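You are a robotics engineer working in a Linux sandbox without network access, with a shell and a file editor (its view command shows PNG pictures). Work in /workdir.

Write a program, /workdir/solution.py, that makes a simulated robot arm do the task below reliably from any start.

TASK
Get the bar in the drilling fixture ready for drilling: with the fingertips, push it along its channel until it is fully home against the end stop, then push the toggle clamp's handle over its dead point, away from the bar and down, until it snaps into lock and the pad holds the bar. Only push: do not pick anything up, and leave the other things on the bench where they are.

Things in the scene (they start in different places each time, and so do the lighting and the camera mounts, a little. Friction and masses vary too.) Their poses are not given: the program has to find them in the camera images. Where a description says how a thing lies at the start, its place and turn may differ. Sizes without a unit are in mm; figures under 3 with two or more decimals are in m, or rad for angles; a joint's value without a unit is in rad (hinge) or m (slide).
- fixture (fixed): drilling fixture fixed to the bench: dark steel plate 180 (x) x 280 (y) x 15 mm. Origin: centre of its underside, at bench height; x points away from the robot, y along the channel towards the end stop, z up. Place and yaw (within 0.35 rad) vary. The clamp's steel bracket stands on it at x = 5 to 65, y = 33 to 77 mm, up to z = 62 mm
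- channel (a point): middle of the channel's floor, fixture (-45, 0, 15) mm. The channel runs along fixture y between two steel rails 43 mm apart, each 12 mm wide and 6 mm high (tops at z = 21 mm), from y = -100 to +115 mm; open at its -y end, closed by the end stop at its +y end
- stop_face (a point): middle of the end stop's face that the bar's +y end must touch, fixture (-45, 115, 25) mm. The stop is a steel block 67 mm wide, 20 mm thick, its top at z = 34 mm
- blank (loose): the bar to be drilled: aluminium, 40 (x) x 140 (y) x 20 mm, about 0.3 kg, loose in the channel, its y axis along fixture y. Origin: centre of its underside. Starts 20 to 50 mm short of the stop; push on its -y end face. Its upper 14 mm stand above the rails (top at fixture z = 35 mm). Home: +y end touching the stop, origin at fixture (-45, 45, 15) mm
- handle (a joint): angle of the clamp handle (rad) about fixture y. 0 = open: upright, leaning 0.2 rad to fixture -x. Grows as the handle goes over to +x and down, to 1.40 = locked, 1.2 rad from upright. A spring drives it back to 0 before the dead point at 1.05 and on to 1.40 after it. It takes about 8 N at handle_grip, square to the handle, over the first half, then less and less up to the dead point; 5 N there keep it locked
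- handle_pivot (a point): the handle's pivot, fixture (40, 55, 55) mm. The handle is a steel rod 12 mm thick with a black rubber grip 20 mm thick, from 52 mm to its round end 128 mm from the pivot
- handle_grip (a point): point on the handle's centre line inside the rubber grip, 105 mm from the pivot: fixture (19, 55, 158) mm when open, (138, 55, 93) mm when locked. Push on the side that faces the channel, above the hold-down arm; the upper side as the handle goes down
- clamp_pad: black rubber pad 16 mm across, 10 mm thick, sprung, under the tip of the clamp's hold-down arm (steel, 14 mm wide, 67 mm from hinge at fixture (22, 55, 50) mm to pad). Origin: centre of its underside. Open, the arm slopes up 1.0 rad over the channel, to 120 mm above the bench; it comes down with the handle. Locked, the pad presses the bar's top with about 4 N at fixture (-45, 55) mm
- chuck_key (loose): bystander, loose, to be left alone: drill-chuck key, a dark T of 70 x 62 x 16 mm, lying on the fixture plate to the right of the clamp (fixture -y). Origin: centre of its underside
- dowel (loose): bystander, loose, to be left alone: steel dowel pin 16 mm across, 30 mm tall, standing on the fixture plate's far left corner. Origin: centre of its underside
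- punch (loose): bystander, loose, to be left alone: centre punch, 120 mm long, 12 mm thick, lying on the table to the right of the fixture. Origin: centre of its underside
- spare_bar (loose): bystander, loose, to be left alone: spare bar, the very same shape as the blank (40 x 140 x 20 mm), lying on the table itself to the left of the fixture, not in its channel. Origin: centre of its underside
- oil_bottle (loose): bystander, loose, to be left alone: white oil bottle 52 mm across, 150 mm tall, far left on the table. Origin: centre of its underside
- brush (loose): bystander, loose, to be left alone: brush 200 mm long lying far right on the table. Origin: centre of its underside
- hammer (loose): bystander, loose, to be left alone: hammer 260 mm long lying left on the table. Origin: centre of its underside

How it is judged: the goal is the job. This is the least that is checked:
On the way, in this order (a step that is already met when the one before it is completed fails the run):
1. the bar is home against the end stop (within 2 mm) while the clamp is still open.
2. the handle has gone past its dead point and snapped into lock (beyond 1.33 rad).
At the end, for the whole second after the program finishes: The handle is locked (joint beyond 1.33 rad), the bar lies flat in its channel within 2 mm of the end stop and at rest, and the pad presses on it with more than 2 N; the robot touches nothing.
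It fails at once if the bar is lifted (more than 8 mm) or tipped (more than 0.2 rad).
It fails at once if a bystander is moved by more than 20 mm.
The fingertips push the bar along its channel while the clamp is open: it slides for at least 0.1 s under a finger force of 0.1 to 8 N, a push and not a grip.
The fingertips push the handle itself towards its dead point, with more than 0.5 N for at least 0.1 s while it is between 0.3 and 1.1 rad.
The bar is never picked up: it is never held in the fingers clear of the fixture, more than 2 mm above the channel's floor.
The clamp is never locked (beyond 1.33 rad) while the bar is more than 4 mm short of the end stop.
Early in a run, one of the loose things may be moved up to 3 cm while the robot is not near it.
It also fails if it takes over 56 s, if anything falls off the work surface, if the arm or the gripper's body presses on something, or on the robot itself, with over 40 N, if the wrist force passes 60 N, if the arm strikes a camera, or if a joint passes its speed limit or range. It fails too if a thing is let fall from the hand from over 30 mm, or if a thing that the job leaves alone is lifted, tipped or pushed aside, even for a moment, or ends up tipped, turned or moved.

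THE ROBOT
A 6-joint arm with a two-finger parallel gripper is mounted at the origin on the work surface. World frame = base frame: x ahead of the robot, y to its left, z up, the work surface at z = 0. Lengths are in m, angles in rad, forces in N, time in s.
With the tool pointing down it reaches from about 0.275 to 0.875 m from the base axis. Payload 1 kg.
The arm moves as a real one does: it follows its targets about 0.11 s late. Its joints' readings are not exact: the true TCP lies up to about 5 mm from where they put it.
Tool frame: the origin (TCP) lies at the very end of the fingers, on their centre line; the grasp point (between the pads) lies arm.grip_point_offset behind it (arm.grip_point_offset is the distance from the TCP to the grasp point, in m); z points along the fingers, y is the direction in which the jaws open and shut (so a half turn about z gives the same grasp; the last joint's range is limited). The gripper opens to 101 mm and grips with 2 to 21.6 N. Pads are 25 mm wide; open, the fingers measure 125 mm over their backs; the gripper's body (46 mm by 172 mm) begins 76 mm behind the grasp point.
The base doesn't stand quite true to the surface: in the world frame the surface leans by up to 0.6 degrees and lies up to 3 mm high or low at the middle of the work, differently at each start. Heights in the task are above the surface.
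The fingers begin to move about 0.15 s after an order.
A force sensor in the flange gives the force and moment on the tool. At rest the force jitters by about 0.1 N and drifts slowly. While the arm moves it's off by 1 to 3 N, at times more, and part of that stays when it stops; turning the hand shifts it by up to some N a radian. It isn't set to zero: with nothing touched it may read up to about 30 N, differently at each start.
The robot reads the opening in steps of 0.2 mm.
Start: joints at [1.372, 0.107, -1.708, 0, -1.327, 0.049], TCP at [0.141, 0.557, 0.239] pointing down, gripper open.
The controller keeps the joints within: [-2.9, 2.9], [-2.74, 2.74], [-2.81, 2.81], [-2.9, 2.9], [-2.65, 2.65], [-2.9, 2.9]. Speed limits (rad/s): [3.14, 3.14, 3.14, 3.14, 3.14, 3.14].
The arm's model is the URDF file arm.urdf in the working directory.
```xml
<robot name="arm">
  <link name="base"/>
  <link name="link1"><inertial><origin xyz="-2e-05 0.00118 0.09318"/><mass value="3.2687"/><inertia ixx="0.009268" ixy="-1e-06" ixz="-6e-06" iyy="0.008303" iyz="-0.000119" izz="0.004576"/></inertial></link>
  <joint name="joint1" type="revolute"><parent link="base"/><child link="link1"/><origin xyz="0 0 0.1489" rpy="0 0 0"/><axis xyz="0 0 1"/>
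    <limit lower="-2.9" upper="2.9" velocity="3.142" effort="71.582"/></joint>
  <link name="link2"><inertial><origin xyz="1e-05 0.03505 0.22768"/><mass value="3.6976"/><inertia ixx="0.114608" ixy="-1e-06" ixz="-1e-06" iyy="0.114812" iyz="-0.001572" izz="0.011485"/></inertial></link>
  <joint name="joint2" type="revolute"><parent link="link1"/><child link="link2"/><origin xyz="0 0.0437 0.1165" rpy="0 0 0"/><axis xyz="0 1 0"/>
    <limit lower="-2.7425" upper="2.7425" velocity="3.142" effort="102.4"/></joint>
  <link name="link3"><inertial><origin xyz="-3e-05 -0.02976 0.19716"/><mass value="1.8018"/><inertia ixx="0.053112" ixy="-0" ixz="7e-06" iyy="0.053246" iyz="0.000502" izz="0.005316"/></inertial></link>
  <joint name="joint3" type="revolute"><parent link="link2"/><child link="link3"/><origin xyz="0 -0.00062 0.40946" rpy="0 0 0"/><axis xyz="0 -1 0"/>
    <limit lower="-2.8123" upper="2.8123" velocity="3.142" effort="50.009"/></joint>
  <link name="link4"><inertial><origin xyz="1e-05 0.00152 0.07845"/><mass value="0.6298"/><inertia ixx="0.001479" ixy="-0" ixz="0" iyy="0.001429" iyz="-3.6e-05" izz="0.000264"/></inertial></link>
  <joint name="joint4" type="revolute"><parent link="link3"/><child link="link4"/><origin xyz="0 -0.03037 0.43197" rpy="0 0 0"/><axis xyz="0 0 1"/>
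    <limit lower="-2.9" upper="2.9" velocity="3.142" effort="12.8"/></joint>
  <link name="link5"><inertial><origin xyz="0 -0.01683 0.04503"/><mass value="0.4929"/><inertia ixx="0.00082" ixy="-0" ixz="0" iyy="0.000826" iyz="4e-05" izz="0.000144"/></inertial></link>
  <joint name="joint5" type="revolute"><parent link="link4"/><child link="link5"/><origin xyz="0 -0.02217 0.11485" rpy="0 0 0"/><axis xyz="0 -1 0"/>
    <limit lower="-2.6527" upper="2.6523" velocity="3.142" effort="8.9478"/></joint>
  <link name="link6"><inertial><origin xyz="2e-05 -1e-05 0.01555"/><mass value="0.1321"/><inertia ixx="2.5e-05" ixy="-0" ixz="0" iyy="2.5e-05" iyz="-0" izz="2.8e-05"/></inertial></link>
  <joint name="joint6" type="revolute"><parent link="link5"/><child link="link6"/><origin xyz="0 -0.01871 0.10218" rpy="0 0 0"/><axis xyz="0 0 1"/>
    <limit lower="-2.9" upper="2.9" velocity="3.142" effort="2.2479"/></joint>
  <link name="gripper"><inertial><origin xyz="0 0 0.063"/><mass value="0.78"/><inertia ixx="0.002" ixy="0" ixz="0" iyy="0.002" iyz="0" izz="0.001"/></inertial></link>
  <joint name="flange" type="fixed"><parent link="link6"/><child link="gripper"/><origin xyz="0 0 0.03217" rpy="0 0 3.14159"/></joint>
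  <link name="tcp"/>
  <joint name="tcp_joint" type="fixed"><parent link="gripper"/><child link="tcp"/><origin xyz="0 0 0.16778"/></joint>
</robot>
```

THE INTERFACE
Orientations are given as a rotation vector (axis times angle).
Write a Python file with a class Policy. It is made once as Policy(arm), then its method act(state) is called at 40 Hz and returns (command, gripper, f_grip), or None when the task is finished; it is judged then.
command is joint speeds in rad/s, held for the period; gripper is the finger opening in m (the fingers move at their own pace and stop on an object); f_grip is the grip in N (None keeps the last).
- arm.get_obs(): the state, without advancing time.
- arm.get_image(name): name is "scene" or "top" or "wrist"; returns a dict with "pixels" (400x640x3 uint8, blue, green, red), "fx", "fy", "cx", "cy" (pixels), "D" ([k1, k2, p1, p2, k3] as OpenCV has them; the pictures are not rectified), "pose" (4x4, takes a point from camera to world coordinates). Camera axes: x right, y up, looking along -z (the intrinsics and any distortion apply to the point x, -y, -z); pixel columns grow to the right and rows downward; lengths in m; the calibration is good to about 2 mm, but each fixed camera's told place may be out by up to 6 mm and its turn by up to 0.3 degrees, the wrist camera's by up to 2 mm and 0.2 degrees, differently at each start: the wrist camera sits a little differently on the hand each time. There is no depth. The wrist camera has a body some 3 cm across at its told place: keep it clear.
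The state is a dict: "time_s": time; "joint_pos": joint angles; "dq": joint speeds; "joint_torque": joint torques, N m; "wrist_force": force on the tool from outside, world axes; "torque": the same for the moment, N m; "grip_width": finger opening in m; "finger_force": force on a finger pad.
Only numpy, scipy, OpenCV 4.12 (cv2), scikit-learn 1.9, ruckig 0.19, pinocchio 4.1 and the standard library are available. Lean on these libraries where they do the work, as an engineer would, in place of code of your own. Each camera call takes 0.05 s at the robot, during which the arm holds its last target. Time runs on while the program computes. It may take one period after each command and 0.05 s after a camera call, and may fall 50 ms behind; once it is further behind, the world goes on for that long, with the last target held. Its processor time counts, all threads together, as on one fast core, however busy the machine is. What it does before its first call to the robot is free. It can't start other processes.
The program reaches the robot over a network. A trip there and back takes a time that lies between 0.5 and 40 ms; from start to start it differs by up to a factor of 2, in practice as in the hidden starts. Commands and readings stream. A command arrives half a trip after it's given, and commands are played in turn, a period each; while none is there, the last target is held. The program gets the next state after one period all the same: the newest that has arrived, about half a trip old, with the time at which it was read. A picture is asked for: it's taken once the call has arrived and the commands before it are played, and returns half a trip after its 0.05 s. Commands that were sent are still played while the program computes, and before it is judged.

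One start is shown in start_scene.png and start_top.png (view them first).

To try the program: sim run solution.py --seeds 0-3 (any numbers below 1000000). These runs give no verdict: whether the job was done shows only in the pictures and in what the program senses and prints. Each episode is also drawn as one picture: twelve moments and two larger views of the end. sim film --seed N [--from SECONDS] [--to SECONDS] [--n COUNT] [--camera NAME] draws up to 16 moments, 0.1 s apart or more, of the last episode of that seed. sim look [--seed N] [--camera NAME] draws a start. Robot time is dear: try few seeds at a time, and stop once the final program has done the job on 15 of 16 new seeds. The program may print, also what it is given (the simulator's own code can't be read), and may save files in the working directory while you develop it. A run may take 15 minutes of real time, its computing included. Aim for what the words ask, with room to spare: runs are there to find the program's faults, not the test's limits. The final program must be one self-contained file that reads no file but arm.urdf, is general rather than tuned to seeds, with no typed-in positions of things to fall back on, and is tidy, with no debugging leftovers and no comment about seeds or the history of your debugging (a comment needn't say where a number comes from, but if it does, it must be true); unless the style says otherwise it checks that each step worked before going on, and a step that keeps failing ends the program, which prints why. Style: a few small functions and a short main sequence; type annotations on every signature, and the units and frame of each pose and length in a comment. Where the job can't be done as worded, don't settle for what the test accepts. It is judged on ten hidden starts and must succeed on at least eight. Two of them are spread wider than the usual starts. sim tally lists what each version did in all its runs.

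View /workdir/start_scene.png

View /workdir/start_top.png

```bash
cd /workdir; ls -la; sim --help; sim run --help; sim look --help; sim film --help; nproc; python -V
```

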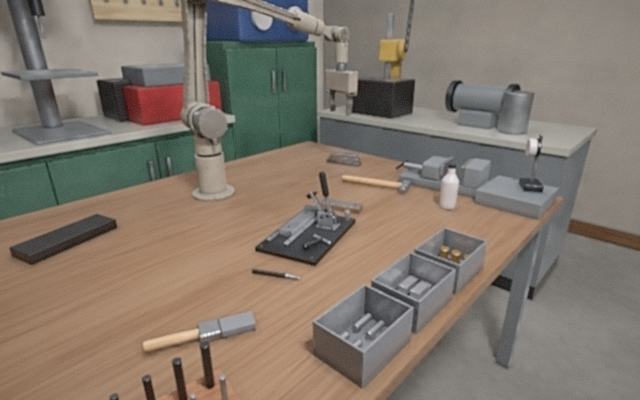

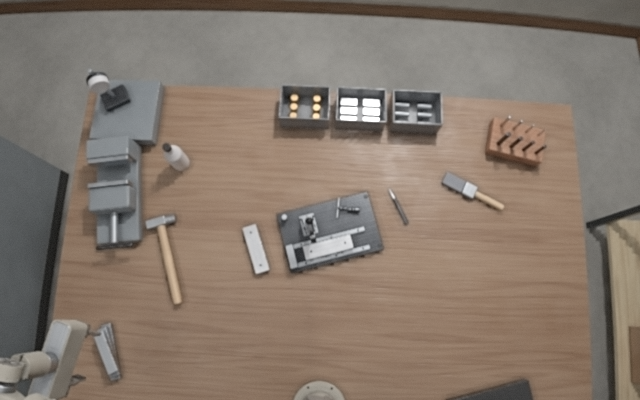

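```text
total 664
drwxr-xr-x  3 agent agent   4096 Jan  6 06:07 .
drwxr-xr-x 23 root  root    4096 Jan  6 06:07 ..
-rw-r--r--  1 agent agent   3043 Jan  1  1970 arm.urdf
drwxr-xr-x  2 agent agent   4096 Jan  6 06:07 pics
-rw-r--r--  1 agent agent 354339 Jan  1  1970 start_scene.png
-rw-r--r--  1 agent agent 303230 Jan  1  1970 start_top.png
usage: sim [-h] {run,look,film,tally} ...

positional arguments:
  {run,look,film,tally}

options:
  -h, --help            show this help message and exit
usage: sim run [-h] [--seeds SEEDS] [--film] program

positional arguments:
  program

options:
  -h, --help     show this help message and exit
  --seeds SEEDS
  --film
usage: sim look [-h] [--seed SEED] [--camera CAMERA]

options:
  -h, --help       show this help message and exit
  --seed SEED
  --camera CAMERA
usage: sim film [-h] [--seed SEED] [--from START] [--to STOP] [--n N]
                [--camera CAMERA]

options:
  -h, --help       show this help message and exit
  --seed SEED
  --from START
  --to STOP
  --n N
  --camera CAMERA
4
Python 3.13.15
```

```bash
cd /workdir; mkdir -p dev data; cat > dev/cap.py <<'E'
import numpy as np, pickle, time
class Policy:
    def __init__(s, arm):
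        s.arm=arm
        print([a for a in dir(arm) if not a.startswith('_')], arm.grip_point_offset)
    def act(s, st):
        d={n:s.arm.get_image(n) for n in ('scene','top','wrist')}
        d['st']=st
        np.set_printoptions(precision=4,suppress=True)
        print(st)
        for n in ('scene','top','wrist'): print(n,{k:v for k,v in d[n].items() if k!='pixels'})
        pickle.dump(d,open('data/cap_%d.pkl'%(time.time()*1000),'wb'))
        return None
E
sim run dev/cap.py --seeds 0-1; ls data pics; sim look --seed 0 --camera wrist; python -c "import pinocchio, cv2, ruckig; print('ok')"; python -c "import matplotlib"
```

```text
seed 0: ran (1.46 s)
  peaks (forces smoothed over 0.04 s; joint_speed as a share of its limit): {'wrist_N': 0.37, 'joint_speed': 0.0}
  printed:
    ['MotionError', 'get_image', 'get_obs', 'grip_point_offset'] 0.0115
    {'time_s': 0.0, 'joint_pos': array([ 1.3719,  0.1163, -1.7075,  0.0025, -1.3271,  0.049 ]), 'dq': array([ 0.0013,  0.0006, -0.0059,  0.0001, -0.0084,  0.0003]), 'joint_torque': array([ -0.0529, -16.5677,  14.2929,  -0.5968,  -0.0473,   0.0055]), 'wrist_force': array([  3.6378,   6.3829, -10.6524]), 'torque': array([ 0.1683, -0.2173, -0.0712]), 'finger_force': 0.0, 'grip_width': 0.100788}
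    scene {'fx': 395.5873990196382, 'fy': 395.5873990196382, 'cx': 321.5024680863927, 'cy': 201.27307407975874, 'D': array([0.0146, 0.    , 0.    , 0.    , 0.    ]), 'pose': array([[ 0.7482, -0.2774,  0.6027,  1.1835],
           [ 0.6635,  0.3049, -0.6833, -0.7266],
           [ 0.0057,  0.9111,  0.4122,  0.5594],
           [ 0.    ,  0.    ,  0.    ,  1.    ]])}
    top {'fx': 443.4330681000689, 'fy': 443.4330681000689, 'cx': 318.5479711241407, 'cy': 203.99308106013046, 'D': array([-0.1091,  0.    ,  0.    ,  0.    ,  0.    ]), 'pose': array([[-0.0248,  0.9785, -0.2047,  0.294 ],
           [-0.9997, -0.0258, -0.0025, -0.0045],
           [-0.0078,  0.2046,  0.9788,  1.3016],
           [ 0.    ,  0.    ,  0.    ,  1.    ]])}
    wrist {'fx': 379.3420230902072, 'fy': 379.3420230902072, 'cx': 325.19566543982063, 'cy': 201.30751282875386, 'D': array([-0.0019,  0.    ,  0.    ,  0.    ,  0.    ]), 'pose': array([[ 0.9692,  0.237 ,  0.0665,  0.1791],
           [-0.2461,  0.9363,  0.2505,  0.617 ],
           [-0.0029, -0.2591,  0.9658,  0.3785],
           [ 0.    ,  0.    ,  0.    ,  1.    ]])}
seed 1: ran (1.46 s)
  peaks (forces smoothed over 0.04 s; joint_speed as a share of its limit): {'wrist_N': 0.54, 'joint_speed': 0.01}
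  printed:
    ['MotionError', 'get_image', 'get_obs', 'grip_point_offset'] 0.0115
    {'time_s': 0.0, 'joint_pos': array([ 1.372 ,  0.1163, -1.722 ,  0.0026, -1.3273,  0.049 ]), 'dq': array([-0.0012,  0.014 , -0.0197,  0.0037, -0.0041,  0.0014]), 'joint_torque': array([ -0.1263, -16.4391,  13.6283,  -0.6243,  -0.0673,   0.0133]), 'wrist_force': array([ 0.7823, -6.5191, -2.7586]), 'torque': array([-0.0609,  0.0283, -0.0604]), 'finger_force': 0.0, 'grip_width': 0.100788}
    scene {'fx': 395.5873990196382, 'fy': 395.5873990196382, 'cx': 321.5024680863927, 'cy': 201.27307407975874, 'D': array([0.0146, 0.    , 0.    , 0.    , 0.    ]), 'pose': array([[ 0.7572, -0.2485,  0.6041,  1.1905],
           [ 0.6532,  0.2853, -0.7014, -0.7446],
           [ 0.0019,  0.9257,  0.3783,  0.5174],
           [ 0.    ,  0.    ,  0.    ,  1.    ]])}
    top {'fx': 443.4330681000689, 'fy': 443.4330681000689, 'cx': 318.5479711241407, 'cy': 203.99308106013046, 'D': array([-0.1091,  0.    ,  0.    ,  0.    ,  0.    ]), 'pose': array([[-0.0394,  0.9782, -0.2041,  0.2873],
           [-0.9992, -0.0403, -0.0004,  0.014 ],
           [-0.0086,  0.204 ,  0.9789,  1.322 ],
           [ 0.    ,  0.    ,  0.    ,  1.    ]])}
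    wrist {'fx': 379.3420230902072, 'fy': 379.3420230902072, 'cx': 325.19566543982063, 'cy': 201.30751282875386, 'D': array([-0.0019,  0.    ,  0.    ,  0.    ,  0.    ]), 'pose': array([[ 0.9692,  0.2361,  0.0694,  0.1782],
           [-0.2461,  0.9325,  0.2645,  0.6127],
           [-0.0023, -0.2734,  0.9619,  0.3699],
           [ 0.    ,  0.    ,  0.    ,  1.    ]])}
2 run
data:
cap_1799215698726.pkl
cap_1799215698745.pkl

pics:
picture: /workdir/pics/look_1.png
ok
Traceback (most recent call last):
  File "<string>", line 1, in <module>
    import matplotlib
ModuleNotFoundError: No module named 'matplotlib'
```

View /workdir/pics/look_1.png

```bash
cd /workdir; cat > dev/a.py <<'E'
import pickle,glob,numpy as np,pinocchio as pin,cv2
np.set_printoptions(precision=4,suppress=True)
m=pin.buildModelFromUrdf('arm.urdf');d=m.createData()
for f in sorted(glob.glob('data/cap*')):
    c=pickle.load(open(f,'rb'))
    pin.framesForwardKinematics(m,d,c['st']['joint_pos'])
    T=d.oMf[m.getFrameId('tcp')].homogeneous
    print(T);print(np.linalg.inv(T)@c['wrist']['pose'])
a=cv2.resize(c['top']['pixels'][150:310,220:440],None,fx=4,fy=4,interpolation=cv2.INTER_CUBIC)
b=cv2.resize(c['scene']['pixels'][140:300,200:420],None,fx=4,fy=4,interpolation=cv2.INTER_CUBIC)
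cv2.imwrite('pics/z.png',np.hstack([a,b]))
E
python dev/a.py; ls pics
```

View /workdir/pics/z.png

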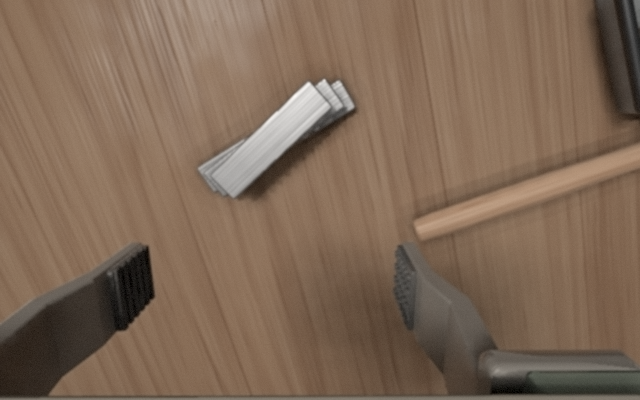

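```text
[[ 0.2459  0.9693 -0.0042  0.1403]
 [ 0.9692 -0.2459 -0.0086  0.5574]
 [-0.0094 -0.002  -1.      0.233 ]
 [ 0.      0.      0.      1.    ]]
[[-0.0002  0.9682  0.2501  0.066 ]
 [ 1.     -0.      0.0009  0.0227]
 [ 0.0009  0.2501 -0.9682 -0.1461]
 [ 0.      0.      0.      1.    ]]
[[ 0.2458  0.9693 -0.0072  0.1389]
 [ 0.969  -0.2459 -0.023   0.551 ]
 [-0.0241 -0.0014 -0.9997  0.2254]
 [ 0.      0.      0.      1.    ]]
[[-0.0002  0.9682  0.2502  0.0659]
 [ 1.     -0.0001  0.0009  0.0227]
 [ 0.0009  0.2502 -0.9682 -0.1462]
 [ 0.      0.      0.      1.    ]]
look_1.png
z.png
```

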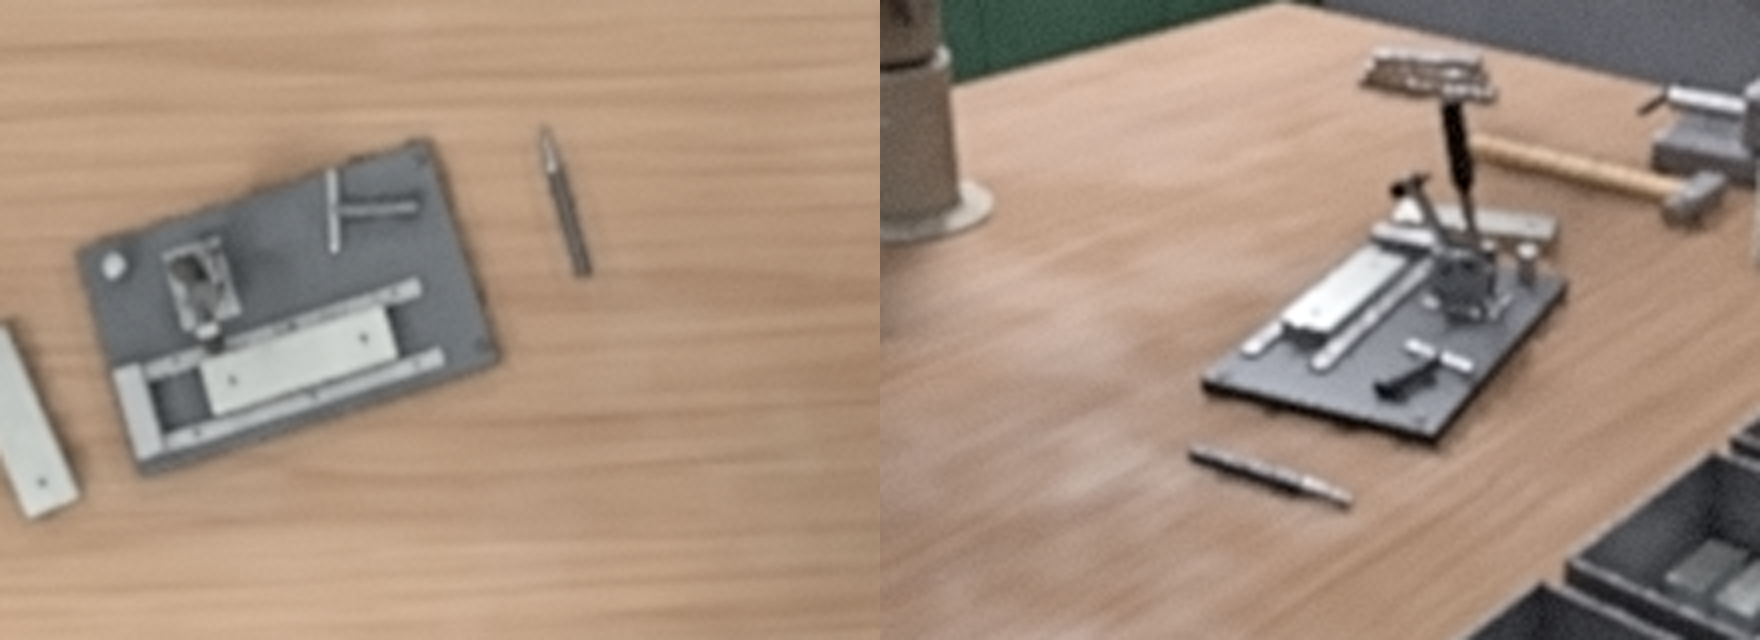

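```bash
cd /workdir; for s in 2 3 4 5 6 7 8 9 10 11 12 13; do p=$(sim look --seed $s --camera top | sed 's/picture: //'); cp $p data/top_$s.png; done; python - <<'E'
import cv2,numpy as np
im=[cv2.imread(f'data/top_{s}.png') for s in range(2,14)]
print(im[0].shape)
cv2.imwrite('pics/z.png',np.vstack([np.hstack(im[i:i+3]) for i in range(0,12,3)]))
E
sim tally
```

View /workdir/pics/z.png

```text
(400, 640, 3)
version 1, dev/cap.py: 2 runs, on seeds 0-1; peak wrist force 0 N, highest fall 0 mm, largest shift of a thing to be left alone 0 mm
The program as it stands hasn't run.
```

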